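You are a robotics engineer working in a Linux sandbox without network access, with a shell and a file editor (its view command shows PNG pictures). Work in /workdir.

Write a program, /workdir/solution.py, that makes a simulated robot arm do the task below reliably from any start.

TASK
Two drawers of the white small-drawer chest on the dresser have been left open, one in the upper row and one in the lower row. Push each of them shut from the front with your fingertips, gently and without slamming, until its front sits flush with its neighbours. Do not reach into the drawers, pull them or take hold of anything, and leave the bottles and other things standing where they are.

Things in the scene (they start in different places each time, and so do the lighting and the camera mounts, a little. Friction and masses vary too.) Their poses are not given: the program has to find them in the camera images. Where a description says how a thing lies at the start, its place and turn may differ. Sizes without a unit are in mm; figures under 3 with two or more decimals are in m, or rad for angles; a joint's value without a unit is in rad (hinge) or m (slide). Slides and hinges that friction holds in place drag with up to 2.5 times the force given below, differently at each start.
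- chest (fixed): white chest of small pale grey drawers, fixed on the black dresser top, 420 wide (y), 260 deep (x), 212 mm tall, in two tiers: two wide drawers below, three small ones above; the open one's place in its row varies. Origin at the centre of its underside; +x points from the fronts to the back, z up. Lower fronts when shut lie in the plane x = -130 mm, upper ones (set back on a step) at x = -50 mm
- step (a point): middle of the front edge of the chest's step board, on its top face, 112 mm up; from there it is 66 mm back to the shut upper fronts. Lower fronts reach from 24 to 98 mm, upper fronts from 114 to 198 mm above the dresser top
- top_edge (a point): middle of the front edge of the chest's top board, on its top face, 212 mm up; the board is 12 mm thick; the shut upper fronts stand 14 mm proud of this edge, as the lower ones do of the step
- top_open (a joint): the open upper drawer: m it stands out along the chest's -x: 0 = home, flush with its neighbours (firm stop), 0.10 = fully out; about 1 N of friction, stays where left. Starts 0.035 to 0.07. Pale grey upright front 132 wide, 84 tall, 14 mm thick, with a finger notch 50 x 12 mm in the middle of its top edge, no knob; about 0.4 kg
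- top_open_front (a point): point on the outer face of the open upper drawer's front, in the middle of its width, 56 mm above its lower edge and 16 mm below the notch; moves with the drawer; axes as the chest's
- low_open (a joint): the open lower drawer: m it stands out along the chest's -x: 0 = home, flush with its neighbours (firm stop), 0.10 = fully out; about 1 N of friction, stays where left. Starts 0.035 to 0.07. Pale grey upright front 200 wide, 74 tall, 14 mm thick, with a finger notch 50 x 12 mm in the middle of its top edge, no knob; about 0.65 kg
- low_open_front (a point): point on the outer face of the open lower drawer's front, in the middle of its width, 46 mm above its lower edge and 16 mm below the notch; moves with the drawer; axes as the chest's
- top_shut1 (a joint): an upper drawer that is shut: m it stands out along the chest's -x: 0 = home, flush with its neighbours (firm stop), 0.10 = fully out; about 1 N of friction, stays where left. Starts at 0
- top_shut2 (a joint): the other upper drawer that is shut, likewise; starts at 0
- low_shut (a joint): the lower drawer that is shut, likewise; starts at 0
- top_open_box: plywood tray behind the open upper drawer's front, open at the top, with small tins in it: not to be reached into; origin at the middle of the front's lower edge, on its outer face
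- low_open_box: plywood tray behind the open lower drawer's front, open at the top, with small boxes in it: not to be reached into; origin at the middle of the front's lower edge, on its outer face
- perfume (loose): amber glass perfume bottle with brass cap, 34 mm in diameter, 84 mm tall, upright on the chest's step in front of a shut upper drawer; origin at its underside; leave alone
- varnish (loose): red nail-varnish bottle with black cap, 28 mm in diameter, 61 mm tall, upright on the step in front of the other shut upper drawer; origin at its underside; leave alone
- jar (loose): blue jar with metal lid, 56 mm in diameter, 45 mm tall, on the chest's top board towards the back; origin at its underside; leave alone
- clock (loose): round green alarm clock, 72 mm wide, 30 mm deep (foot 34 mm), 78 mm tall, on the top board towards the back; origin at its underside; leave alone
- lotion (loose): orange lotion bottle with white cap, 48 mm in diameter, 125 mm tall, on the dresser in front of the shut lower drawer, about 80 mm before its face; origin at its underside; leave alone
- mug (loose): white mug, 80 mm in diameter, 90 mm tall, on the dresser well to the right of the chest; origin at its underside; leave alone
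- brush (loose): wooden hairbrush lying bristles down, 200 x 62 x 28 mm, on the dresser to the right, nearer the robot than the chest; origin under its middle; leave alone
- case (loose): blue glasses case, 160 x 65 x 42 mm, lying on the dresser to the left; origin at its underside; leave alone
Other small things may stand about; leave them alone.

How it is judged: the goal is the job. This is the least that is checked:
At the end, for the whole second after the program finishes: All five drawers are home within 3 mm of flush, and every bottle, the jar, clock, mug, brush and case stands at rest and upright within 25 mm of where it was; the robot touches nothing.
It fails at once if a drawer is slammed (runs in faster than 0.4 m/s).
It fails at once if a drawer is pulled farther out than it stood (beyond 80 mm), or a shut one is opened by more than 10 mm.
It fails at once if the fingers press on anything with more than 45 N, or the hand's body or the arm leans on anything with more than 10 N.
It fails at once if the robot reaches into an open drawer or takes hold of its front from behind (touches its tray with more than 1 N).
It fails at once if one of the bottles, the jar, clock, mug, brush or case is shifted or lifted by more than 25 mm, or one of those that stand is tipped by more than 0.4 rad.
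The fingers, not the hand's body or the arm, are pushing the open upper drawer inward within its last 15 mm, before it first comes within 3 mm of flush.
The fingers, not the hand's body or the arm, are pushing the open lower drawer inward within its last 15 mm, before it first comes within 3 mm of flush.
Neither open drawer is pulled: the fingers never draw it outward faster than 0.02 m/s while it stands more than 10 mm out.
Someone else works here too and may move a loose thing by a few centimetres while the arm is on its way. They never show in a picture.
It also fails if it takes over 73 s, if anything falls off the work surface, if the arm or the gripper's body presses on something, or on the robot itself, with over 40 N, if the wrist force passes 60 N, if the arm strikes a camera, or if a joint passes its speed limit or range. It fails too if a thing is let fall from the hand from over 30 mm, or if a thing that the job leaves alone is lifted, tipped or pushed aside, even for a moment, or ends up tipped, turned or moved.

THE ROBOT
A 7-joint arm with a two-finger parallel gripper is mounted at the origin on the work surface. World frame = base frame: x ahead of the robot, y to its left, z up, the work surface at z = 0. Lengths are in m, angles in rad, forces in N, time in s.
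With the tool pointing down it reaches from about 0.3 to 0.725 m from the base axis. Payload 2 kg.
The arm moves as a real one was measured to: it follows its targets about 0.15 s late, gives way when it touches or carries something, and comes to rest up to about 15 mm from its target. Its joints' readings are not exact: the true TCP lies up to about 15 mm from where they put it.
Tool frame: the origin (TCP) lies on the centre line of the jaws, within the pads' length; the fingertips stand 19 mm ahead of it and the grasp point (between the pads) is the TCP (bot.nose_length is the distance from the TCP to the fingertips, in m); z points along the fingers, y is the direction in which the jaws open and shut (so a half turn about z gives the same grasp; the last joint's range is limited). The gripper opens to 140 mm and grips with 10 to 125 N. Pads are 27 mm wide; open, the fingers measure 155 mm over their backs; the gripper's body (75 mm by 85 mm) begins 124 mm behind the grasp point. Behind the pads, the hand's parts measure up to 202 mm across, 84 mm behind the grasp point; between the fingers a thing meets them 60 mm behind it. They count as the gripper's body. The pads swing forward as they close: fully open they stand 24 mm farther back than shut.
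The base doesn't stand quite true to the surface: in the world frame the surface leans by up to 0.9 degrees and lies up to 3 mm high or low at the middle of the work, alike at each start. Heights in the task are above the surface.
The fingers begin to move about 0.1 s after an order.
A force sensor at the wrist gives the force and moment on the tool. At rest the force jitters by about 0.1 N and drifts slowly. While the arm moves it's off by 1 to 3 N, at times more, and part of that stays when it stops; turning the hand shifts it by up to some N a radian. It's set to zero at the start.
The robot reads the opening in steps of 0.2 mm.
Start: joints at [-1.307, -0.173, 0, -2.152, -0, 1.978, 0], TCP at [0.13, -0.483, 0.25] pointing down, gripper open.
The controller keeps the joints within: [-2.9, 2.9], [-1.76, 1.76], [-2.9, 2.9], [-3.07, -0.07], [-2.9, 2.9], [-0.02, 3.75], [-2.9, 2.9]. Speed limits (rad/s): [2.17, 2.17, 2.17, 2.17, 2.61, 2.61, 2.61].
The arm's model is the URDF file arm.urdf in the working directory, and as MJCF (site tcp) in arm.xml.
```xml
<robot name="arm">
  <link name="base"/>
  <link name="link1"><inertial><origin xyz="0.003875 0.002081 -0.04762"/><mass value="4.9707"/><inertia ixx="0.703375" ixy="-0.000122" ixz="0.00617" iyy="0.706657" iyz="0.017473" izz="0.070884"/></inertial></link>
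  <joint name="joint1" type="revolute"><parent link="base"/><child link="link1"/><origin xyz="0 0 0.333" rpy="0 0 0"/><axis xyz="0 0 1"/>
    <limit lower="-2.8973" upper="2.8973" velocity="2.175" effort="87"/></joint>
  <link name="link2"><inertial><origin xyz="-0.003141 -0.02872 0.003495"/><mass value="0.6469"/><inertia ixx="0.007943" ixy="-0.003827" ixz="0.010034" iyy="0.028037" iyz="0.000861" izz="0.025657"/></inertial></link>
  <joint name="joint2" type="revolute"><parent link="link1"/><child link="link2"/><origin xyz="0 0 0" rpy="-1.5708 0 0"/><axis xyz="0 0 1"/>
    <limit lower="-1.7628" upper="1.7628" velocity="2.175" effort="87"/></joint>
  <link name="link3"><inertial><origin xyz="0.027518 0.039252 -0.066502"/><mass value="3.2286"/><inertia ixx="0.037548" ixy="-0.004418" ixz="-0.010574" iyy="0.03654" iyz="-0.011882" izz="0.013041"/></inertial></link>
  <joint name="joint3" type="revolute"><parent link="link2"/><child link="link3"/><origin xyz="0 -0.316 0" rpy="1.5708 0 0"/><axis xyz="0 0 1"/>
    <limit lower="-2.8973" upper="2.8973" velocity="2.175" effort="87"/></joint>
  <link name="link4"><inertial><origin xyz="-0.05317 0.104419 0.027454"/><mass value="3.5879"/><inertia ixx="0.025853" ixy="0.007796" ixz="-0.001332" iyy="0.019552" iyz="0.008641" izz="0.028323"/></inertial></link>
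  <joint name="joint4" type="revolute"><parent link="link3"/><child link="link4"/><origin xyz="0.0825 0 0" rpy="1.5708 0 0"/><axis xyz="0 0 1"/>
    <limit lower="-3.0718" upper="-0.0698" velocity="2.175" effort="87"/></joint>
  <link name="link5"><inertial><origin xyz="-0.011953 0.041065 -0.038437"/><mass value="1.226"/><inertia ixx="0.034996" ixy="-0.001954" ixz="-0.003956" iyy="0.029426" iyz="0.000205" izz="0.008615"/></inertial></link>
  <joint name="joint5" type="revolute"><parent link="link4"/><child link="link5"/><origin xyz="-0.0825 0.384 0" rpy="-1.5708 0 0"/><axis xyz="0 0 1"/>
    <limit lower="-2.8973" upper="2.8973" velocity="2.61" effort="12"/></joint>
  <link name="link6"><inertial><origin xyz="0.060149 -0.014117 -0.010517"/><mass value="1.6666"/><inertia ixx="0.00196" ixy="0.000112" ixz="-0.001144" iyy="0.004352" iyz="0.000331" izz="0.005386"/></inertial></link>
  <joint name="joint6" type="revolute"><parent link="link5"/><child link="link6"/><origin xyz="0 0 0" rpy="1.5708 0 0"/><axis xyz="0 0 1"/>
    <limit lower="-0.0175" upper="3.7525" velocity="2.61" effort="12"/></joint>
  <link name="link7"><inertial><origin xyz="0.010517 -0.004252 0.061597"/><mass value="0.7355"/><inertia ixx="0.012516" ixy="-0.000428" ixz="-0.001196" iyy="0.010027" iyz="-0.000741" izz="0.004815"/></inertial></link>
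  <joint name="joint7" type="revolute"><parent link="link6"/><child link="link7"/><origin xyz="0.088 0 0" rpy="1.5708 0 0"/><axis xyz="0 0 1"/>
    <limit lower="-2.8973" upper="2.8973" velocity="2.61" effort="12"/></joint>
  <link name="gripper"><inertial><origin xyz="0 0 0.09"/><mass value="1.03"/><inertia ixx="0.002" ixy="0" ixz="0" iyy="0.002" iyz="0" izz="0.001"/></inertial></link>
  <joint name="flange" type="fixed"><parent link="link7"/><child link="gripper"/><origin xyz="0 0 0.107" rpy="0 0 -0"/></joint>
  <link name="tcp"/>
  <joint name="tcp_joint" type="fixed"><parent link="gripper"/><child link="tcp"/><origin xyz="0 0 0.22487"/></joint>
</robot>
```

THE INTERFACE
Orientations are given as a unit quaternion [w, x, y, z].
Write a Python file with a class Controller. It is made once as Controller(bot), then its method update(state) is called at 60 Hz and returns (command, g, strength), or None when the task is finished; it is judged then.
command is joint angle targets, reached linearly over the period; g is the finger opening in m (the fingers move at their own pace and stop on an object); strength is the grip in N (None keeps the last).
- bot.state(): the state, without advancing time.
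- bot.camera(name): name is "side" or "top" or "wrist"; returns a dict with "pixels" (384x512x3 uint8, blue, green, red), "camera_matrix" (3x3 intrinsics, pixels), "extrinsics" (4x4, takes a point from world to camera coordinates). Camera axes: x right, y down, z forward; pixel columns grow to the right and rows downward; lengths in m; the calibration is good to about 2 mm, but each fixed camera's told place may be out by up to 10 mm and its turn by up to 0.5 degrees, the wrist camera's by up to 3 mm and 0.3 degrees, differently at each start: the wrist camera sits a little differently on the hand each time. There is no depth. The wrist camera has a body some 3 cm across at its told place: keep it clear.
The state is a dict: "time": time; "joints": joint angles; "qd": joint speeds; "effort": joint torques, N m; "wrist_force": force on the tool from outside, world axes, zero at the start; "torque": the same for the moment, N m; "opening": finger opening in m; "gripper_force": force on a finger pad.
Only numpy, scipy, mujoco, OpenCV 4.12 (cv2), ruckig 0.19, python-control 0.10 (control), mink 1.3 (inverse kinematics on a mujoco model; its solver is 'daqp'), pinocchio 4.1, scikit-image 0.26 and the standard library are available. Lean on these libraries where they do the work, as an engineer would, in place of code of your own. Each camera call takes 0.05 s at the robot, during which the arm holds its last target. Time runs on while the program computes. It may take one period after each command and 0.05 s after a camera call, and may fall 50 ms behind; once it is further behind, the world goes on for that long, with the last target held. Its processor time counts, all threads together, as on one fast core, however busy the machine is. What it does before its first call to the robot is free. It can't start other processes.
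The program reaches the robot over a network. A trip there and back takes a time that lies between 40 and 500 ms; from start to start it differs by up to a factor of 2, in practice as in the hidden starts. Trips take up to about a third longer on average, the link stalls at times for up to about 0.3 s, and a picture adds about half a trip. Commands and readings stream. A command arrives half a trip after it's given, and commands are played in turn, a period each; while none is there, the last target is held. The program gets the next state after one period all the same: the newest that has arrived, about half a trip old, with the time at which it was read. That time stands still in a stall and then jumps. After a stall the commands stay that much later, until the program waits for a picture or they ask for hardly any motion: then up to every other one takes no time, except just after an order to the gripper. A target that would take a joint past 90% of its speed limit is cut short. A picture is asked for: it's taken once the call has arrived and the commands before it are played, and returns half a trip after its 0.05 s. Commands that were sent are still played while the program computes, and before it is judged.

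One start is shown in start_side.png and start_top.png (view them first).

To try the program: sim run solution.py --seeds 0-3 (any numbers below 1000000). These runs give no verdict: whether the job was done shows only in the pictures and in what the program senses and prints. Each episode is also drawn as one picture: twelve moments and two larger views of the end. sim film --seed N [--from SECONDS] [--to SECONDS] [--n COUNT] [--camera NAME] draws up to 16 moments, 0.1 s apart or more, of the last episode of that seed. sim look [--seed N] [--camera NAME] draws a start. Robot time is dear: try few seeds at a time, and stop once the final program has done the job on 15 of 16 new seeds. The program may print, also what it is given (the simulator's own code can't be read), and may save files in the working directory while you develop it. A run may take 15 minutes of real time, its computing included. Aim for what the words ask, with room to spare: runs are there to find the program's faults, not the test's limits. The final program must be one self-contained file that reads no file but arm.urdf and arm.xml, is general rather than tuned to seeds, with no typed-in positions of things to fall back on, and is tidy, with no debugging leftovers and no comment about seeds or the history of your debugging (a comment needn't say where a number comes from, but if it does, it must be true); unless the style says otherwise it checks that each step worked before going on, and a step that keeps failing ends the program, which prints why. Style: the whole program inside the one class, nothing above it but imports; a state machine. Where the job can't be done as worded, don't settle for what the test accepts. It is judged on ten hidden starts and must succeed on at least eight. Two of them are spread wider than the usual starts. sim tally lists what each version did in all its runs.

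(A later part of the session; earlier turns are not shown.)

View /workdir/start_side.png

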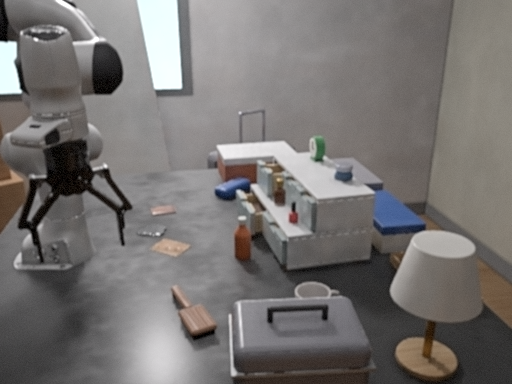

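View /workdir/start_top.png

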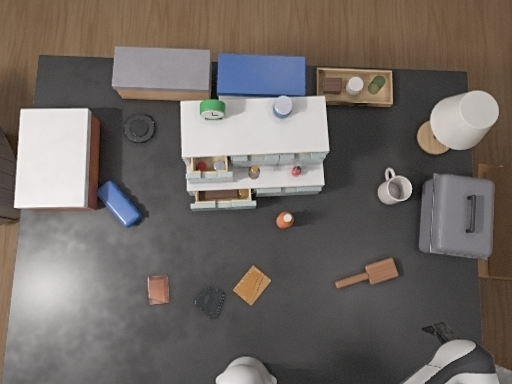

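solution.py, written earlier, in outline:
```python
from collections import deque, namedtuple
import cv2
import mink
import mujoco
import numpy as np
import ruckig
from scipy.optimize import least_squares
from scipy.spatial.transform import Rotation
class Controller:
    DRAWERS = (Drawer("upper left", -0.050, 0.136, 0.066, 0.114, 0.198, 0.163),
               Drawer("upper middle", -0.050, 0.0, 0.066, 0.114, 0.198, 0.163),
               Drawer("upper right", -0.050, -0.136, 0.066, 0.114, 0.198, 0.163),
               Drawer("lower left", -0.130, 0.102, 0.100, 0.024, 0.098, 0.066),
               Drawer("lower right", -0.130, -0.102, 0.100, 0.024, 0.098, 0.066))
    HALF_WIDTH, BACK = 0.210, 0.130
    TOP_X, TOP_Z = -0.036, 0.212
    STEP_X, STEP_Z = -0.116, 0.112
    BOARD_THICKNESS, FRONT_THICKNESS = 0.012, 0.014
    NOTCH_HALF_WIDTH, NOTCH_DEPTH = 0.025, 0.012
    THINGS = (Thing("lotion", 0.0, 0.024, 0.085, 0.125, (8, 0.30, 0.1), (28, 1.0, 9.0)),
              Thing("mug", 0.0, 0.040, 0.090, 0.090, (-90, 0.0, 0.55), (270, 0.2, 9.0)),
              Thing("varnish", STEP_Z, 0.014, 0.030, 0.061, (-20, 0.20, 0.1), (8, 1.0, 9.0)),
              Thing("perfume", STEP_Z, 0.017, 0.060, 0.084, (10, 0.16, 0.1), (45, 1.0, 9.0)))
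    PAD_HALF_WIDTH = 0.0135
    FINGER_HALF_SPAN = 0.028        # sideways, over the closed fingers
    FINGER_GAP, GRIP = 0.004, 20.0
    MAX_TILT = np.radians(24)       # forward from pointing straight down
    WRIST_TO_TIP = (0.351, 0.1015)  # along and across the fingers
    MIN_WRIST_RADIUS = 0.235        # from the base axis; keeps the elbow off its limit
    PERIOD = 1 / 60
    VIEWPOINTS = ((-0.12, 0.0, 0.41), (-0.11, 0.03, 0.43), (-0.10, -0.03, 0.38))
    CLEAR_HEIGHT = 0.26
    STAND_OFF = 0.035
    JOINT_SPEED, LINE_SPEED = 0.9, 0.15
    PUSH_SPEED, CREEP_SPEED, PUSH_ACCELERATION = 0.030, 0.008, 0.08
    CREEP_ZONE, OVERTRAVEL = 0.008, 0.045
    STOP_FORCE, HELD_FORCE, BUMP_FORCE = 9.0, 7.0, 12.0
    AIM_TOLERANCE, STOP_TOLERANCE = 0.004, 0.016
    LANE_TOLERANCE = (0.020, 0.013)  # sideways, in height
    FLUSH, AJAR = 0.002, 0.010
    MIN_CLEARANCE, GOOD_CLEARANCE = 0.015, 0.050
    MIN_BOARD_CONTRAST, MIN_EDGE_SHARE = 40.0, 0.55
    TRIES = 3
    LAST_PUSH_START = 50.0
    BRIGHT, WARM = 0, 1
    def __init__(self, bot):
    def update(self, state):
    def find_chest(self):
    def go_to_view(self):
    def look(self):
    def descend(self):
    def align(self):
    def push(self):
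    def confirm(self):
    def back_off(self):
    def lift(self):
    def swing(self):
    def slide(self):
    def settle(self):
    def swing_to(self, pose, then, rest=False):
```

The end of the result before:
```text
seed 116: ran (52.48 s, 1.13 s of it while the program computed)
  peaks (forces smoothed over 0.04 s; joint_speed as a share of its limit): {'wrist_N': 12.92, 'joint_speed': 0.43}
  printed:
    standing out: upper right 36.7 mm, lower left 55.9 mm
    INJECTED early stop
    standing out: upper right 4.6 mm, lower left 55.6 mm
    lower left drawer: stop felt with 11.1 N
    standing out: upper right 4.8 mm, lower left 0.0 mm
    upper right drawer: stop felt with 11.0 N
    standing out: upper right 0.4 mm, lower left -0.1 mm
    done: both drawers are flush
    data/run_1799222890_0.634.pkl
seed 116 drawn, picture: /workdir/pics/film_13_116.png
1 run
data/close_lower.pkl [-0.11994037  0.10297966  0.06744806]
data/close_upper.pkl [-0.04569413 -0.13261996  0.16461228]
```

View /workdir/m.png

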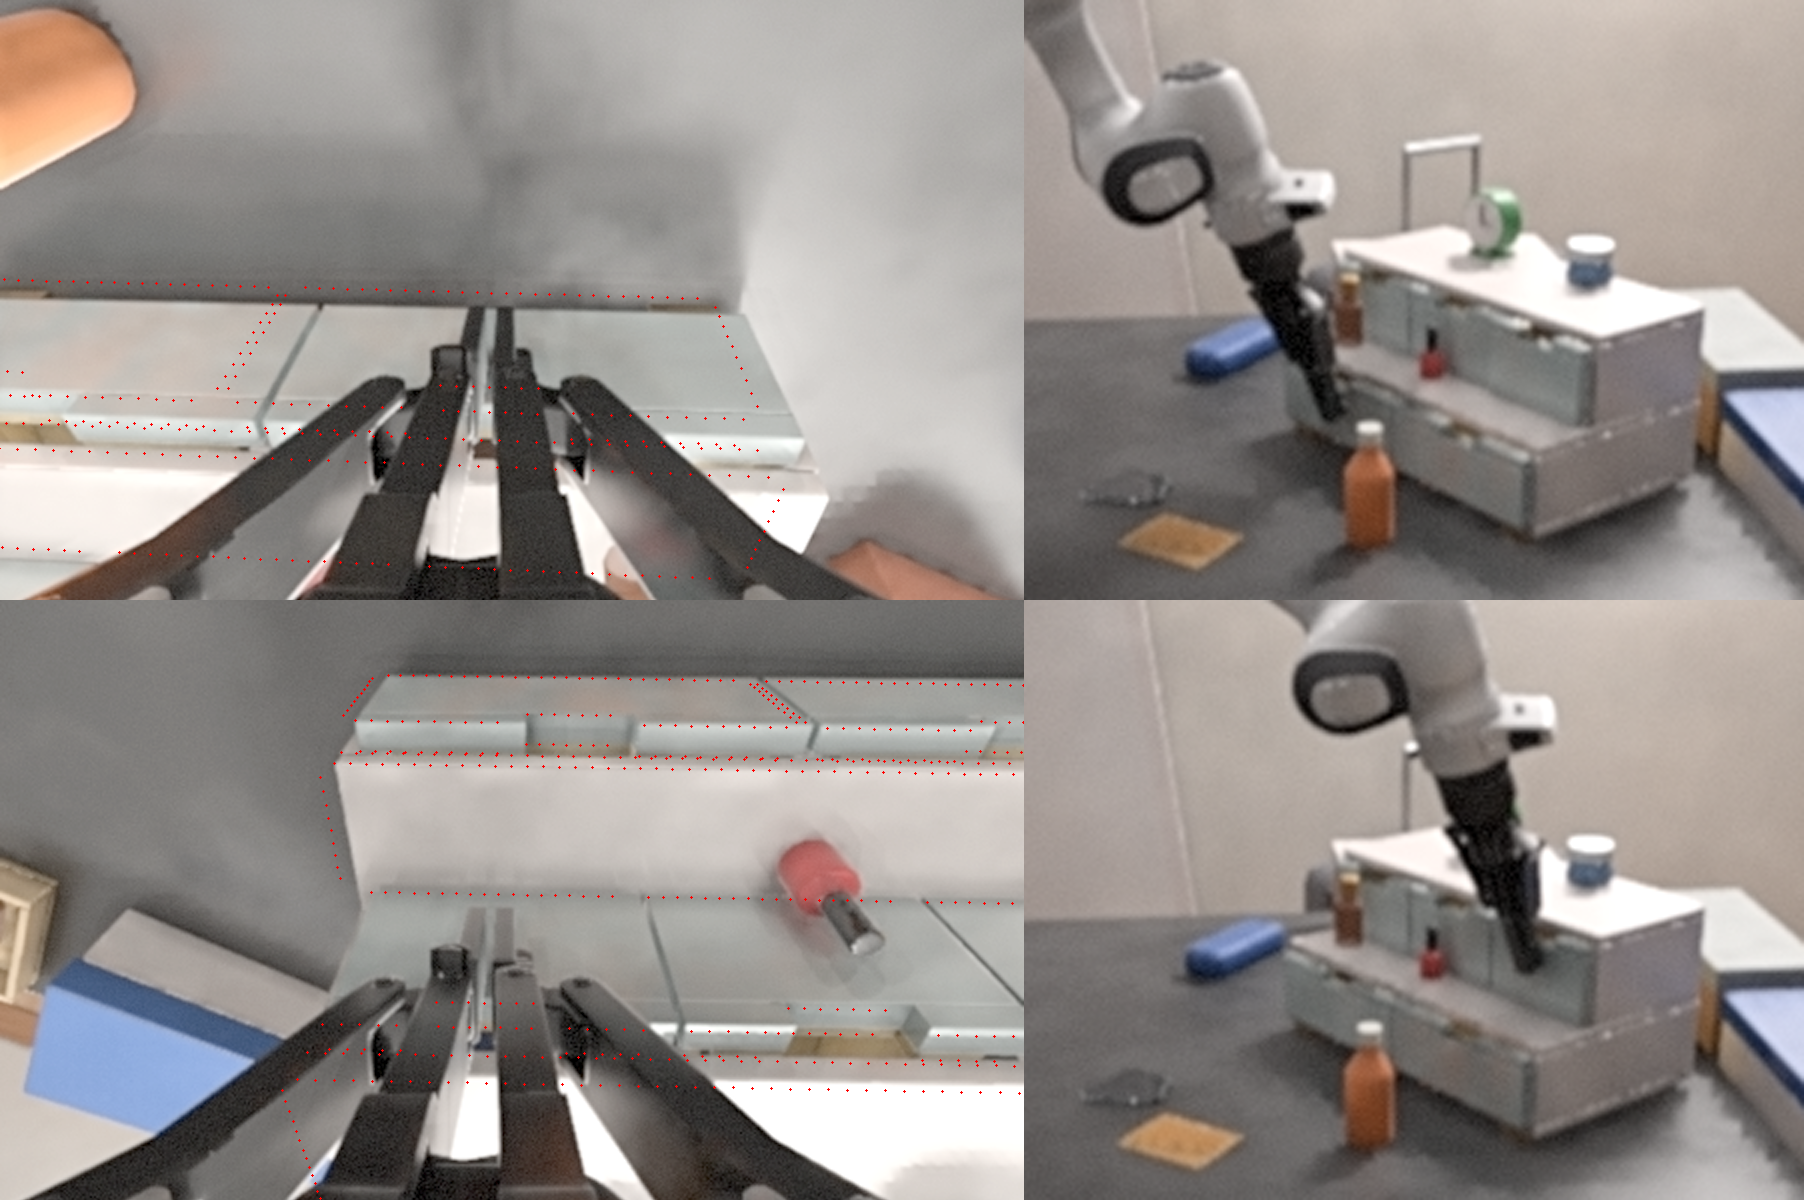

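```bash
cd /workdir; cat > t_close.py <<'E'
import pickle,glob,cv2,numpy as np,sys
from solution import Controller
from scipy.spatial.transform import Rotation
class B: nose_length=0.019
c=Controller(B());ims=[];np.set_printoptions(precision=1,suppress=True)
for f in sorted(glob.glob(sys.argv[1])):
    pic,ch,T,d,side=pickle.load(open(f,'rb'))
    px=pic['pixels'].copy();p,o,q=c.fit_chest(pic,ch,[]);p,o,q=c.fit_chest(pic,p,[])
    print(f,'planned',(np.linalg.inv(ch)@T)[:3,3]*1000,'seen',(np.linalg.inv(p)@T)[:3,3]*1000,o*1000,round(q,2),np.degrees(Rotation.from_matrix((np.linalg.inv(ch)@p)[:3,:3]).as_rotvec()))
    im=cv2.resize(px,None,fx=1.5,fy=1.5,interpolation=cv2.INTER_CUBIC)
    for u in c.edges_in_picture(pic,p,o)[0]: cv2.circle(im,tuple(((u+.5)*1.5-.5).round().astype(int)),1,(0,0,255),-1)
    ims.append(im)
cv2.imwrite('m.png',np.vstack([np.hstack(ims[i:i+2]) for i in range(0,len(ims),2)]))
E
python t_close.py 'data/close*'
```

View /workdir/m.png

```text
data/close_lower.pkl planned [-119.9  103.    67.4] seen [-125.7   87.    63.7] [0. 0. 0. 0. 0.] 0.38 [ 0.6 -1.1  0.9]
data/close_upper.pkl planned [ -45.7 -132.6  164.6] seen [ -47.  -125.2  168.6] [0. 0. 0. 0. 0.] 0.49 [0.1 0.3 0.7]
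```

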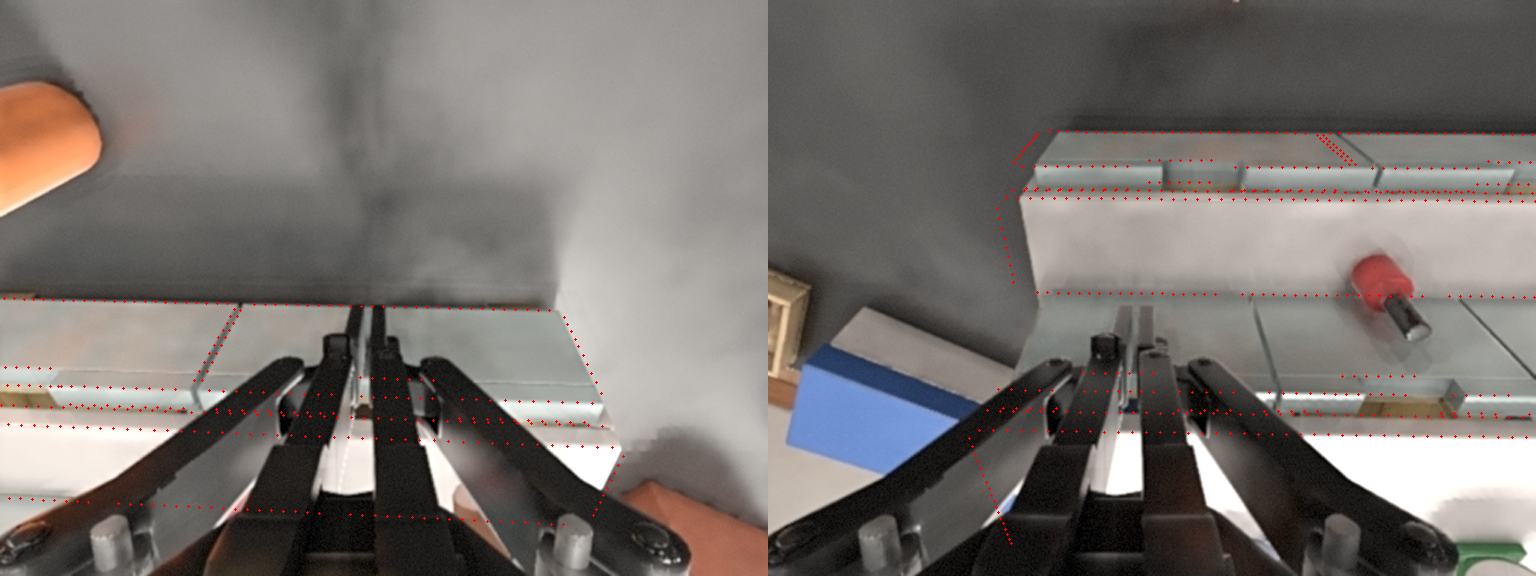

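```bash
cd /workdir; cat solution.py; awk 'length>120' solution.py
```

```text
from collections import deque, namedtuple

import cv2
import mink
import mujoco
import numpy as np
import ruckig
from scipy.optimize import least_squares
from scipy.spatial.transform import Rotation


class Controller:
    """Pushes the chest's two open drawers shut with the closed fingertips.

    A state machine: each state is a method that runs once a period and returns the next state.

        find_chest -> go_to_view -> look -> descend -> align -> push <-> confirm
                          ^          |                                     |
                          |          +-> end                               |
                          +-------------------- lift <---- back_off <------+

    Motions between these run in swing, slide and settle. The top camera finds the chest
    roughly. The wrist camera then measures its pose and how far each drawer stands out, before
    and after every push. A push ends when the wrist feels the drawer's stop.

    Points are in the chest's frame (x inward, y left, z up), lengths in m. The "tip" is the
    leading edge of the fingertips.
    """

    # The chest.
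    Drawer = namedtuple("Drawer", "name x y half_width low high push_height")
    DRAWERS = (Drawer("upper left", -0.050, 0.136, 0.066, 0.114, 0.198, 0.163),
               Drawer("upper middle", -0.050, 0.0, 0.066, 0.114, 0.198, 0.163),
               Drawer("upper right", -0.050, -0.136, 0.066, 0.114, 0.198, 0.163),
               Drawer("lower left", -0.130, 0.102, 0.100, 0.024, 0.098, 0.066),
               Drawer("lower right", -0.130, -0.102, 0.100, 0.024, 0.098, 0.066))
    HALF_WIDTH, BACK = 0.210, 0.130
    TOP_X, TOP_Z = -0.036, 0.212
    STEP_X, STEP_Z = -0.116, 0.112
    BOARD_THICKNESS, FRONT_THICKNESS = 0.012, 0.014
    NOTCH_HALF_WIDTH, NOTCH_DEPTH = 0.025, 0.012

    # Things that stand near the fingers' way: height stood at, radius, height of the coloured body,
    # full height, and the bounds of its colour (hue in degrees, saturation, value; chest white is 1).
    Thing = namedtuple("Thing", "name base radius body height lower upper")
    THINGS = (Thing("lotion", 0.0, 0.024, 0.085, 0.125, (8, 0.30, 0.1), (28, 1.0, 9.0)),
              Thing("mug", 0.0, 0.040, 0.090, 0.090, (-90, 0.0, 0.55), (270, 0.2, 9.0)),
              Thing("varnish", STEP_Z, 0.014, 0.030, 0.061, (-20, 0.20, 0.1), (8, 1.0, 9.0)),
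              Thing("perfume", STEP_Z, 0.017, 0.060, 0.084, (10, 0.16, 0.1), (45, 1.0, 9.0)))

    # The hand.
    PAD_HALF_WIDTH = 0.0135
    FINGER_HALF_SPAN = 0.028        # sideways, over the closed fingers
    FINGER_GAP, GRIP = 0.004, 20.0
    MAX_TILT = np.radians(24)       # forward from pointing straight down
    WRIST_TO_TIP = (0.351, 0.1015)  # along and across the fingers
    MIN_WRIST_RADIUS = 0.235        # from the base axis; keeps the elbow off its limit

    # Motion.
    PERIOD = 1 / 60
    VIEWPOINTS = ((-0.12, 0.0, 0.41), (-0.11, 0.03, 0.43), (-0.10, -0.03, 0.38))
    CLEAR_HEIGHT = 0.26
    STAND_OFF = 0.035
    JOINT_SPEED, LINE_SPEED = 0.9, 0.15
    PUSH_SPEED, CREEP_SPEED, PUSH_ACCELERATION = 0.030, 0.008, 0.08
    CREEP_ZONE, OVERTRAVEL = 0.008, 0.045

    # Checks; forces in N, times in s.
    STOP_FORCE, HELD_FORCE, BUMP_FORCE = 9.0, 7.0, 12.0
    AIM_TOLERANCE, STOP_TOLERANCE = 0.004, 0.016
    LANE_TOLERANCE = (0.020, 0.013)  # sideways, in height
    FLUSH, AJAR = 0.002, 0.010
    MIN_CLEARANCE, GOOD_CLEARANCE = 0.015, 0.050
    MIN_BOARD_CONTRAST, MIN_EDGE_SHARE = 40.0, 0.55
    TRIES = 3
    LAST_PUSH_START = 50.0

    BRIGHT, WARM = 0, 1

    def __init__(self, bot):
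        spec = mujoco.MjSpec.from_file("arm.xml")
        tip = spec.site("tcp").pos + (self.PAD_HALF_WIDTH, 0.0, bot.nose_length)
        spec.body("gripper").add_site(name="tip", pos=tip)
        model = spec.compile()
        self.arm, self.measured_arm = mink.Configuration(model), mink.Configuration(model)
        self.tip_task = mink.FrameTask("tip", "site", position_cost=1.0, orientation_cost=0.1)
        self.posture_task = mink.PostureTask(model, cost=[0, 0, 0.02, 0, 0.02, 0, 0])
        self.posture_task.set_target(np.zeros(model.nq))
        self.limits = [mink.ConfigurationLimit(model, min_distance_from_limits=0.05)]
        (self.edge_points, self.edge_directions,
         self.edge_owners, self.edge_cues, self.edge_sharp) = self.chest_edges()

        self.bot = bot
        self.readings = deque(maxlen=12)
        self.stale_periods = 0
        self.q = None                 # joint targets
        self.point = None             # tip target
        self.path = deque()
        self.after_move = self.after_bump = None
        self.rest_after_move = False
        self.rest_since = None
        self.force_zero = np.zeros(3)
        self.speed = 0.0

        self.chest = None             # 4x4 pose in the world
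        self.pushes = {}              # index of a drawer found open -> pushes begun
        self.drawer = self.entry = None
        self.failed_looks = self.corrections = 0
        self.state = self.find_chest

    def update(self, state):
        if self.q is None:
            self.q = np.array(state["joints"])
        if self.readings and state["time"] <= self.now():
            self.stale_periods += 1
        else:
            self.stale_periods = 0
            self.readings.append(state)
        self.state = self.state()
        return None if self.state is None else (self.q.copy(), self.FINGER_GAP, self.GRIP)

    # ---------------------------------------------------------------- states

    def find_chest(self):
        chest, contrast = self.locate_top_board(self.bot.camera("top"))
        if contrast < self.MIN_BOARD_CONTRAST:
            return self.look_again("the top camera does not show the chest", self.find_chest)
        self.chest, self.failed_looks = chest, 0
        raised = self.measured_tip()
        raised[2, 3] = self.CLEAR_HEIGHT + 0.08
        return self.swing_to(raised, self.go_to_view)

    def go_to_view(self):
        self.point = np.array(self.VIEWPOINTS[self.failed_looks])
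        return self.swing_to(self.tip_pose(self.point), self.look, rest=True)

    def look(self):
        """Measures the drawers, then ends or sets out for the next one to be pushed."""
        picture = self.bot.camera("wrist")
        chest, openings, edge_share = self.fit_chest(picture, self.chest, list(self.pushes))
        found_open = list(self.pushes) or list(np.flatnonzero(openings > self.AJAR))
        if edge_share < self.MIN_EDGE_SHARE or np.delete(openings, found_open).max() > self.AJAR:
            return self.look_again("the wrist picture does not match the chest", self.go_to_view)
        if [self.DRAWERS[k].low > self.STEP_Z for k in found_open] != [True, False]:
            return self.look_again("the chest does not show one open drawer in each row", self.go_to_view)
        self.chest = chest
        self.pushes = self.pushes or dict.fromkeys(found_open, 0)
        print("standing out:", ", ".join(f"{self.DRAWERS[k].name} {1000 * openings[k]:.1f} mm" for k in found_open))

        remaining = [k for k in found_open if openings[k] > self.FLUSH]
        if not remaining:
            print("done: both drawers are flush")
            return None
        index = min(remaining, key=self.pushes.get)
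        self.drawer = self.DRAWERS[index]
        if self.pushes[index] >= self.TRIES:
            return self.give_up(f"the {self.drawer.name} drawer is not flush after {self.TRIES} tries")
        if self.now() > self.LAST_PUSH_START:
            return self.give_up(f"no time is left to push the {self.drawer.name} drawer")

        start = self.drawer.x - openings[index] - self.STAND_OFF
        lane, clearance = self.choose_lane(start, self.locate_things(picture, openings))
        if clearance < self.MIN_CLEARANCE:
            return self.look_again(f"something stands in the way of the {self.drawer.name} drawer", self.go_to_view)
        self.failed_looks = self.corrections = 0
        self.pushes[index] += 1
        self.entry = np.array([start, lane, self.drawer.push_height])
        self.point = np.array([start, lane, self.CLEAR_HEIGHT])
        return self.swing_to(self.tip_pose(self.point), self.descend, rest=True)

    def descend(self):
        if np.linalg.norm(self.tip() - self.point) > self.STAND_OFF - 0.010:
            return self.abandon("the hand did not arrive above the drawer", self.go_to_view)
        self.force_zero = self.wrist_force()
        return self.slide_to(self.entry, self.align, rest=True, after_bump=self.lift)

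    def align(self):
        """Brings the tip to the planned height and lane."""
        miss = (self.entry - self.tip()) * (0, 1, 1)
        if np.abs(miss).max() > self.AIM_TOLERANCE and self.corrections < self.TRIES:
            self.corrections += 1
            return self.slide_to(self.point + miss, self.align, rest=True, after_bump=self.lift)
        if np.abs(miss).max() > 2 * self.AIM_TOLERANCE:
            return self.abandon("the fingertips could not be lined up with the drawer", self.lift)
        self.force_zero = self.wrist_force()
        self.speed = 0.0
        return self.push

    def push(self):
        """Advances slowly, and at a creep over the last stretch, until the drawer resists."""
        force = self.contact_force()
        if -force[0] > self.STOP_FORCE:
            return self.rest_then(self.confirm)
        if np.linalg.norm(force[1:]) > self.BUMP_FORCE:
            return self.abandon("the fingers were pushed aside", self.back_off)
        if (np.abs(self.tip() - self.entry)[1:] > self.LANE_TOLERANCE).any():
            return self.abandon("the fingertips strayed from their line", self.back_off)
        if self.point[0] > self.drawer.x + self.OVERTRAVEL:
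            return self.abandon("the drawer's stop was not felt", self.back_off)

        speed = self.PUSH_SPEED if self.point[0] < self.drawer.x - self.CREEP_ZONE else self.CREEP_SPEED
        if self.stale_periods > 3:
            speed = 0.0
        self.speed = min(speed, self.speed + self.PUSH_ACCELERATION * self.PERIOD)
        self.point = self.point + (self.speed * self.PERIOD, 0.0, 0.0)
        self.q = self.solve_ik(self.tip_pose(self.point), self.q)
        return self.push

    def confirm(self):
        """With the arm at rest, checks that the resistance lasts and is where the stop should be."""
        force, short = -self.contact_force()[0], self.drawer.x - self.tip()[0]
        if force < self.HELD_FORCE:
            self.speed = 0.0
            return self.push
        if short > self.STOP_TOLERANCE:
            return self.abandon(f"resistance {1000 * short:.0f} mm before the drawer's stop", self.back_off)
        print(f"{self.drawer.name} drawer: stop felt with {force:.1f} N")
        return self.back_off

    def back_off(self):
        clear = self.point.copy()
        clear[0] = max(self.entry[0], self.tip()[0] - self.STAND_OFF - 0.005)
        return self.slide_to(clear, self.lift)

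    def lift(self):
        return self.slide_to((*self.point[:2], self.CLEAR_HEIGHT), self.go_to_view)

    def swing(self):
        """Plays a path of joint targets."""
        if not self.path:
            return self.arrive()
        self.q = self.path.popleft()
        return self.swing

    def slide(self):
        """Plays a path of tip targets."""
        if self.bumped():
            return self.abandon("the hand touched something on its way", self.after_bump)
        if not self.path:
            return self.arrive()
        self.point = self.path.popleft()
        self.q = self.solve_ik(self.tip_pose(self.point), self.q)
        return self.slide

    def settle(self):
        """Holds the target until the readings show that the arm has caught up and stands still."""
        if self.bumped():
            return self.abandon("the hand touched something on its way", self.after_bump)
        waited = self.now() - self.rest_since
        still = np.ptp([r["joints"] for r in self.readings], axis=0).max() < 0.002
        if (waited > 0.6 and still) or waited > 2.5:
            self.after_bump = None
            return self.after_move
        return self.settle

    # ---------------------------------------------------------------- transitions

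    def swing_to(self, pose, then, rest=False):
        """Starts a joint-space move to a tip pose in the world."""
        goal = self.solve_ik(pose, self.q, iterations=100)
        if np.linalg.norm(self.tip_task.compute_error(self.arm)[:3]) > 0.005:
            return self.give_up("the chest is out of the arm's reach")
        self.path = self.profile(self.q, goal, self.JOINT_SPEED)
        self.after_move, self.rest_after_move, self.after_bump = then, rest, None
        return self.swing

    def slide_to(self, point, then, rest=False, after_bump=None):
        """Starts a straight move of the tip; given after_bump, a touch ends it and leads there."""
        self.path = self.profile(self.point, point, self.LINE_SPEED)
        self.after_move, self.rest_after_move, self.after_bump = then, rest, after_bump
        return self.slide

    def arrive(self):
        return self.rest_then(self.after_move) if self.rest_after_move else self.after_move

    def rest_then(self, then):
        self.rest_since, self.after_move = self.now(), then
        return self.settle

    def abandon(self, reason, then):
        print(f"{self.drawer.name} drawer: {reason}; withdrawing")
        self.after_bump = None
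        return then

    def look_again(self, reason, then):
        self.failed_looks += 1
        if self.failed_looks >= self.TRIES:
            return self.give_up(reason)
        print(f"{reason}; looking again")
        return then

    @staticmethod
    def give_up(reason):
        print(f"stopped: {reason}")
        return None

    # ---------------------------------------------------------------- arm

    def now(self):
        return self.readings[-1]["time"]

    def measured_tip(self):
        self.measured_arm.update(np.array(self.readings[-1]["joints"]))
        return self.measured_arm.get_transform_frame_to_world("tip", "site").as_matrix()

    def tip(self):
        return (np.linalg.inv(self.chest) @ self.measured_tip())[:3, 3]

    def wrist_force(self):
        return np.mean([r["wrist_force"] for r in list(self.readings)[-5:]], axis=0)

    def contact_force(self):
        return self.chest[:3, :3].T @ (self.wrist_force() - self.force_zero)

    def bumped(self):
        return self.after_bump is not None and np.linalg.norm(self.contact_force()) > self.BUMP_FORCE

    def tip_pose(self, point):
        """World pose with the tip at point, tilted towards the chest as far as the elbow allows."""
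        room = np.linalg.norm((self.chest @ (*point, 1.0))[:2]) - self.MIN_WRIST_RADIUS
        along, across = self.WRIST_TO_TIP
        tilt = np.arcsin(min(room / np.hypot(along, across), 1.0)) - np.arctan2(across, along)
        tilt = np.clip(tilt, 0.0, self.MAX_TILT)
        return self.chest @ self.frame(point, (0, -tilt, 0)) @ self.frame((0, 0, 0), (np.pi, 0, 0))

    def solve_ik(self, pose, q, iterations=2):
        self.arm.update(q)
        self.tip_task.set_target(mink.SE3.from_matrix(pose))
        for _ in range(iterations):
            step = mink.solve_ik(self.arm, [self.tip_task, self.posture_task], 1.0, "daqp", 1e-4, limits=self.limits)
            self.arm.integrate_inplace(step * min(1.0, 0.1 / (np.abs(step).max() + 1e-9)), 1.0)
        return self.arm.q.copy()

    def profile(self, start, goal, speed):
        """A jerk-limited straight path from rest to rest, one sample a period."""
        n = len(start)
        request, trajectory = ruckig.InputParameter(n), ruckig.Trajectory(n)
        request.current_position, request.target_position = list(start), list(goal)
        request.max_velocity, request.max_acceleration, request.max_jerk = ([k * speed] * n for k in (1, 2.5, 12))
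        request.synchronization = ruckig.Synchronization.Phase
        ruckig.Ruckig(n).calculate(request, trajectory)
        times = np.linspace(0.0, trajectory.duration, int(trajectory.duration / self.PERIOD) + 2)[1:]
        return deque(np.array(trajectory.at_time(t)[0]) for t in times)

    def choose_lane(self, start, things):
        """The y to push at, the front's middle unless a thing stands close, and its clearance."""
        drawer = self.drawer
        lanes = drawer.y + np.linspace(-1, 1, 21) * (drawer.half_width - 0.040)
        clearance = np.full(len(lanes), self.GOOD_CLEARANCE)
        for thing, (x, y) in things:
            rise = thing.base + thing.height - (drawer.push_height - 2 * self.PAD_HALF_WIDTH)
            if rise > 0 and thing.base < drawer.high:
                rear = start - 2 * self.PAD_HALF_WIDTH - rise * np.tan(self.MAX_TILT)
                gap_x = max(rear - x, x - drawer.x, 0.0)
                gap_y = np.maximum(np.abs(lanes - y) - self.FINGER_HALF_SPAN, 0.0)
                clearance = np.minimum(clearance, np.hypot(gap_x, gap_y) - thing.radius)
        best = np.argmax(clearance - 0.1 * np.abs(lanes - drawer.y))
        return lanes[best], clearance[best]

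    # ---------------------------------------------------------------- vision

    @staticmethod
    def frame(position, rotation_vector=(0, 0, 0)):
        pose = np.eye(4)
        pose[:3, :3] = Rotation.from_rotvec(rotation_vector).as_matrix()
        pose[:3, 3] = position
        return pose

    @staticmethod
    def project(picture, pose, points):
        matrix = picture["camera_matrix"] @ (picture["extrinsics"] @ pose)[:3]
        pixels = points @ matrix[:, :3].T + matrix[:, 3]
        return pixels[..., :2] / pixels[..., 2:]

    @staticmethod
    def sample(image, pixels):
        grid = pixels.reshape(-1, pixels.shape[-2], 2).astype(np.float32)
        values = cv2.remap(image, grid, None, cv2.INTER_LINEAR, borderMode=cv2.BORDER_REPLICATE)
        return values.reshape(pixels.shape[:-1] + image.shape[2:])

    def locate_top_board(self, picture):
        """Rough chest pose, and its contrast, from a search for the white board over the arm's reach.

        The board must be brighter than what lies beside each of its ends and behind each half.
        """
        cell, margin, band = 0.005, 54, 0.015
        grid = np.stack(np.meshgrid(np.arange(0.15, 1.18, cell), np.arange(-0.7, 0.7, cell),
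                                    [self.TOP_Z], indexing="ij"), -1)[:, :, 0]
        white = self.sample(picture["pixels"].min(2).astype(np.float32), self.project(picture, np.eye(4), grid))
        centres = grid[margin:-margin, margin:-margin].reshape(-1, 3)
        u, v = np.mgrid[-margin:margin + 1, -margin:margin + 1] * cell
        matches = []
        for yaw in np.radians(np.arange(-50, 51, 2)):
            x, y = u * np.cos(yaw) + v * np.sin(yaw), v * np.cos(yaw) - u * np.sin(yaw)
            past_side, past_end = np.abs(x) - (self.BACK - self.TOP_X) / 2, np.abs(y) - self.HALF_WIDTH
            outside = np.maximum(past_side, past_end)
            contrasts = []
            for half in (y < 0, y > 0):
                for stretch in (past_end > past_side, (past_end < past_side) & (x > 0)):
                    border = half & stretch & (np.abs(outside) < band)
                    inner, outer = border & (outside < 0), border & (outside > 0)
                    kernel = inner / inner.sum() - outer / outer.sum()
                    contrasts.append(cv2.matchTemplate(white, kernel.astype(np.float32), cv2.TM_CCORR))
            score = np.sqrt(np.maximum(contrasts, 0)).mean(0) ** 2
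            matches.append((score.max(), centres[score.argmax()], yaw))
        contrast, centre, yaw = max(matches, key=lambda match: match[0])
        to_origin = self.frame((-(self.BACK + self.TOP_X) / 2, 0, -self.TOP_Z))
        return self.frame(centre, (0, 0, yaw)) @ to_origin, contrast

    def chest_edges(self):
        """Points on the shut chest's edges, with each one's direction, drawer (-1: none), cue and sharpness.

        Seen from above and along its direction, an edge has its brighter or warmer side on the right.
        Edges that run close to a gap or a shadow are not sharp: they serve to find, not to measure.
        """
        w, bright, edges = self.HALF_WIDTH, self.BRIGHT, []
        for x, z, rear in ((self.TOP_X, self.TOP_Z, self.BACK - 0.04), (self.STEP_X, self.STEP_Z, self.DRAWERS[0].x)):
            edges += [(-1, bright, True, (rear, -w, z), (x, -w, z)), (-1, bright, True, (x, w, z), (rear, w, z))]
            edges += [(-1, bright, False, (x, -w, h), (x, w, h)) for h in (z, z - self.BOARD_THICKNESS)]
        for k, (_, x, y, half, low, high, _) in enumerate(self.DRAWERS):
            left, right, inner = y + half, y - half, x + self.FRONT_THICKNESS
            if low > self.STEP_Z:
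                edges.append((k, bright, False, (x, left, low), (x, right, low)))
            else:
                corners = ((x, right, high), (x, right, low), (x, left, low), (x, left, high))
                edges += [(k, bright, True, a, b) for a, b in zip(corners, corners[1:])]
            breaks = (right, y - self.NOTCH_HALF_WIDTH, y + self.NOTCH_HALF_WIDTH, left)
            for a, b, z in zip(breaks, breaks[1:], (high, high - self.NOTCH_DEPTH, high)):
                edges += [(k, bright, True, (x, a, z), (x, b, z)), (k, self.WARM, z < high, (inner, a, z), (inner, b, z))]
        rows = []
        for owner, cue, sharp, a, b in edges:
            span = np.subtract(b, a)
            length = np.linalg.norm(span)
            points = np.linspace(a, b, int(length / 0.007) + 2)[1:-1]
            rows += [(point, span / length, owner, cue, sharp) for point in points]
        return [np.array(column) for column in zip(*rows)]

    def edges_in_picture(self, picture, pose, openings):
        """Pixels and unit normals of the edge points with the drawers standing out by openings."""
        points = self.edge_points - np.outer(np.append(openings, 0.0)[self.edge_owners], (1, 0, 0))
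        pixels = self.project(picture, pose, points)
        along = self.project(picture, pose, points + 0.001 * self.edge_directions) - pixels
        return pixels, along[:, ::-1] * (-1, 1) / np.linalg.norm(along, axis=1, keepdims=True)

    def edge_contrast(self, cues, pixels, normals):
        step = self.sample(cues, pixels + 0.7 * normals) - self.sample(cues, pixels - 0.7 * normals)
        return np.where(self.edge_cues == self.BRIGHT, step[..., self.BRIGHT], step[..., self.WARM])

    def fit_chest(self, picture, guess, pushed):
        """Chest pose, the five openings and the share of the model's edges found in a wrist picture.

        Drawers that look shut and are not among those pushed are held at 0: they define flush.
        """
        root = cv2.GaussianBlur(np.sqrt(picture["pixels"].astype(np.float32)), (0, 0), 0.6)
        cues = np.dstack([root.mean(2), 2 * (root[..., 2] - root[..., 0])])
        pose = self.search_pose(picture, cues, guess)
        openings = self.search_openings(picture, cues, pose)
        free = openings > self.AJAR
        free[pushed] = True
        openings[~free] = 0.0
        for reach in (2.5, 2.0, 1.5):
            pose, openings, edge_share = self.snap_to_edges(picture, cues, pose, openings, free, reach)
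        return pose, openings, edge_share

    def search_pose(self, picture, cues, guess):
        """Tries the shut chest's edges at every picture shift, for a range of turns and heights."""
        reach, shut = 36, np.zeros(len(self.DRAWERS))
        soft = cv2.GaussianBlur(cues, (0, 0), 0.8)
        slope = np.stack([cv2.Sobel(soft, -1, 1, 0), cv2.Sobel(soft, -1, 0, 1)], -1) / 8
        slope /= np.linalg.norm(slope, axis=-1, keepdims=True) + 0.3
        slope = np.pad(slope.transpose(2, 3, 0, 1).copy(), ((0, 0), (0, 0), (reach, reach), (reach, reach)))
        windows = np.lib.stride_tricks.sliding_window_view(slope, (2 * reach + 1,) * 2, axis=(2, 3))
        matches = []
        for yaw in np.radians(np.arange(-3.5, 3.6, 1.0)):
            for rise in np.arange(-0.021, 0.022, 0.007):
                pose = guess @ self.frame((0, 0, rise), (0, 0, yaw))
                pixels, normals = self.edges_in_picture(picture, pose, shut)
                u, v = np.clip(pixels.round().astype(int), 0, np.array(cues.shape[1::-1]) - 1).T
                score = np.tensordot(normals.astype(np.float32), windows[self.edge_cues, :, v, u], 2)
                shift = np.array(np.unravel_index(score.argmax(), score.shape))[::-1] - reach
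                matches.append((score.max(), pose, pixels + shift))
        _, pose, found = max(matches, key=lambda match: match[0])
        fit = least_squares(lambda p: (self.project(picture, pose @ self.frame(p), self.edge_points) - found).ravel(),
                            np.zeros(3))
        return pose @ self.frame(fit.x)

    def search_openings(self, picture, cues, pose):
        """Slides each front along its travel: its edges must match, with coloured tray behind it."""
        trials = np.arange(-0.004, 0.095, 0.001)
        placed = [self.edges_in_picture(picture, pose, np.full(len(self.DRAWERS), trial)) for trial in trials]
        pixels, normals = map(np.array, zip(*placed))
        edge = np.tanh(self.edge_contrast(cues, pixels, normals))
        colour = self.balanced(picture, pose)
        tint = np.abs(self.sample(np.log((colour[..., 2] + 0.07) / (colour[..., 0] + 0.07)), pixels) + 0.05)
        tray = np.cumsum(np.clip((tint - 0.17) / 0.05, -1, 1), axis=0)
        openings = []
        for k in range(len(self.DRAWERS)):
            own = self.edge_owners == k
            score = edge[:, own].mean(1) + 0.01 * tray[:, own & (self.edge_cues == self.WARM)].mean(1)
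            openings.append(trials[score.argmax()])
        return np.array(openings)

    def snap_to_edges(self, picture, cues, pose, openings, free, reach):
        """Fits pose and free openings to the strongest edge within reach pixels of each edge point."""
        pixels, normals = self.edges_in_picture(picture, pose, openings)
        offsets = np.arange(-reach, reach + 0.01, 0.125)
        across, along = pixels + offsets[:, None, None] * normals, normals[:, ::-1] * (1, -1)
        contrast = np.mean([self.edge_contrast(cues, across + s * along, normals) for s in (-1.5, 0, 1.5)], axis=0)
        peak = contrast.argmax(0)
        seen = self.edge_sharp & (peak > 0) & (peak < len(offsets) - 1) & (contrast.max(0) > 0.3)
        found = pixels + offsets[peak, None] * normals

        def changed(p):
            return pose @ self.frame(p[:3], p[3:6]), openings + free * p[6:]

        def residuals(p):
            miss = ((self.edges_in_picture(picture, *changed(p))[0] - found) * normals).sum(1)
            return np.concatenate([miss[seen], 10 * p])

        fit = least_squares(residuals, np.zeros(6 + len(openings)), loss="cauchy", f_scale=0.5, x_scale=0.01)
        return *changed(fit.x), seen[self.edge_sharp].mean()

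    def balanced(self, picture, pose):
        """The picture scaled so that the chest's top board is white with value 1."""
        colour = cv2.GaussianBlur(picture["pixels"].astype(np.float32), (0, 0), 0.7)
        board = np.linspace((self.TOP_X + 0.02, -0.19, self.TOP_Z), (self.TOP_X + 0.02, 0.19, self.TOP_Z), 30)
        return colour / np.maximum(np.median(self.sample(colour, self.project(picture, pose, board)), axis=0), 1.0)

    def locate_things(self, picture, openings):
        """(thing, (x, y)) for each thing seen: where its colour fills an upright body but not a ring round it."""
        hsv = cv2.cvtColor(self.balanced(picture, self.chest), cv2.COLOR_BGR2HSV)
        hsv[..., 0] = (hsv[..., 0] + 90) % 360 - 90
        chest_outline = cv2.convexHull(self.edges_in_picture(picture, self.chest, openings)[0].astype(np.int32))
        angles = np.linspace(0, 2 * np.pi, 12, endpoint=False)
        circle = np.column_stack([np.cos(angles), np.sin(angles), np.zeros_like(angles)])
        things = []
        for thing in self.THINGS:
            on_step = thing.base > 0
            near, far = (self.STEP_X, self.DRAWERS[0].x) if on_step else (self.STEP_X - 0.2, self.DRAWERS[-1].x)
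            places = np.mgrid[near:far - thing.radius:0.004, -0.3:0.3:0.004].reshape(2, -1).T
            for drawer, opening in zip(self.DRAWERS, openings):
                if (drawer.low > self.STEP_Z) == on_step:
                    places = places[(places[:, 0] < drawer.x - opening - thing.radius)
                                    | (np.abs(places[:, 1] - drawer.y) > drawer.half_width)]

            mask = ((hsv >= thing.lower) & (hsv <= thing.upper)).all(2).astype(np.uint8)
            if not on_step:
                cv2.fillConvexPoly(mask, chest_outline, 0)
            mask = cv2.morphologyEx(mask, cv2.MORPH_OPEN, np.ones((3, 3)))
            for blob in cv2.findContours(mask, cv2.RETR_EXTERNAL, cv2.CHAIN_APPROX_SIMPLE)[0]:
                cv2.fillConvexPoly(mask, cv2.convexHull(blob), 1)  # a cap hides part of the body

            score = 0.0
            for weight, size, level in ((1 / 3, 0.7, 0.15), (1 / 3, 0.7, 0.5), (1 / 3, 0.7, 0.85), (-1, 1.7, 0.5)):
                ring = size * thing.radius * circle + (0, 0, thing.base + level * thing.body)
                pixels = self.project(picture, self.chest, np.pad(places, ((0, 0), (0, 1)))[:, None] + ring)
                score += weight * self.sample(mask.astype(np.float32), pixels).mean(1)
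            if score.max() > 0.55:
                things.append((thing, places[score.argmax()]))
        return things
                edges += [(k, bright, True, (x, a, z), (x, b, z)), (k, self.WARM, z < high, (inner, a, z), (inner, b, z))]
```

```bash
cd /workdir; python - <<'E'
s=open('solution.py').read()
def rep(a,b):
    global s
    assert s.count(a)==1,a
    s=s.replace(a,b)
rep("""                edges += [(k, bright, True, (x, a, z), (x, b, z)), (k, self.WARM, z < high, (inner, a, z), (inner, b, z))]
""","""                edges.append((k, bright, True, (x, a, z), (x, b, z)))
                edges.append((k, self.WARM, z < high, (inner, a, z), (inner, b, z)))
""")
rep("AIM_TOLERANCE, STOP_TOLERANCE = 0.004, 0.016","ARRIVAL_TOLERANCE, AIM_TOLERANCE, STOP_TOLERANCE = 0.025, 0.004, 0.016")
rep("> self.STAND_OFF - 0.010:","> self.ARRIVAL_TOLERANCE:")
rep("    CLEAR_HEIGHT = 0.26\n    STAND_OFF = 0.035\n","    SWING_HEIGHT, CLEAR_HEIGHT = 0.34, 0.26\n    STAND_OFF, BACK_OFF = 0.035, 0.040\n")
rep("self.CLEAR_HEIGHT + 0.08","self.SWING_HEIGHT")
rep("self.tip()[0] - self.STAND_OFF - 0.005","self.tip()[0] - self.BACK_OFF")
rep("    TRIES = 3\n","    MIN_REST, MAX_REST = 0.6, 2.5\n    TRIES = 3\n")
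rep("(waited > 0.6 and still) or waited > 2.5","(waited > self.MIN_REST and still) or waited > self.MAX_REST")
rep("    BRIGHT, WARM = 0, 1\n","    # Picture cues: brightness, and red minus blue, which marks the plywood.\n    BRIGHT, WARM = 0, 1\n")
rep("    # The chest.\n","    # The chest. Of each drawer: the shut front's plane, middle and extent, and the height to push at.\n")
rep("        if self.stale_periods > 3:\n","        if self.stale_periods > 3:  # no fresh force readings: wait for the link\n")
open('solution.py','w').write(s)
E
sim run solution.py --seeds 1000-1003
```

```text
seed 1000: ran (38.83 s, 0.87 s of it while the program computed)
  peaks (forces smoothed over 0.04 s; joint_speed as a share of its limit): {'wrist_N': 12.91, 'joint_speed': 0.43}
  printed:
    standing out: upper middle 41.3 mm, lower left 41.1 mm
    upper middle drawer: stop felt with 10.6 N
    standing out: upper middle 0.1 mm, lower left 41.1 mm
    lower left drawer: stop felt with 10.8 N
    standing out: upper middle 0.3 mm, lower left 0.2 mm
    done: both drawers are flush
seed 1001: ran (40.05 s, 0.88 s of it while the program computed)
  peaks (forces smoothed over 0.04 s; joint_speed as a share of its limit): {'wrist_N': 13.23, 'joint_speed': 0.48}
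  printed:
    standing out: upper left 65.3 mm, lower left 60.3 mm
    upper left drawer: stop felt with 10.7 N
    standing out: upper left -0.1 mm, lower left 60.4 mm
    lower left drawer: stop felt with 11.3 N
    standing out: upper left 0.0 mm, lower left 0.4 mm
    done: both drawers are flush
seed 1002: ran (39.43 s, 0.82 s of it while the program computed)
  peaks (forces smoothed over 0.04 s; joint_speed as a share of its limit): {'wrist_N': 15.63, 'joint_speed': 0.43}
  printed:
    standing out: upper right 36.8 mm, lower left 46.3 mm
    upper right drawer: stop felt with 11.5 N
    standing out: upper right 0.5 mm, lower left 46.3 mm
    lower left drawer: stop felt with 12.9 N
    standing out: upper right 0.3 mm, lower left -0.2 mm
    done: both drawers are flush
seed 1003: ran (39.35 s, 0.84 s of it while the program computed)
  peaks (forces smoothed over 0.04 s; joint_speed as a share of its limit): {'wrist_N': 14.04, 'joint_speed': 0.43}
  printed:
    standing out: upper right 68.9 mm, lower right 47.4 mm
    upper right drawer: stop felt with 11.3 N
    standing out: upper right 0.2 mm, lower right 47.1 mm
    lower right drawer: stop felt with 11.8 N
    standing out: upper right 0.0 mm, lower right -0.2 mm
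    done: both drawers are flush
seed 1000 drawn, picture: /workdir/pics/film_17_1000.png
seed 1001 drawn, picture: /workdir/pics/film_17_1001.png
seed 1002 drawn, picture: /workdir/pics/film_17_1002.png
seed 1003 drawn, picture: /workdir/pics/film_17_1003.png
4 run
```

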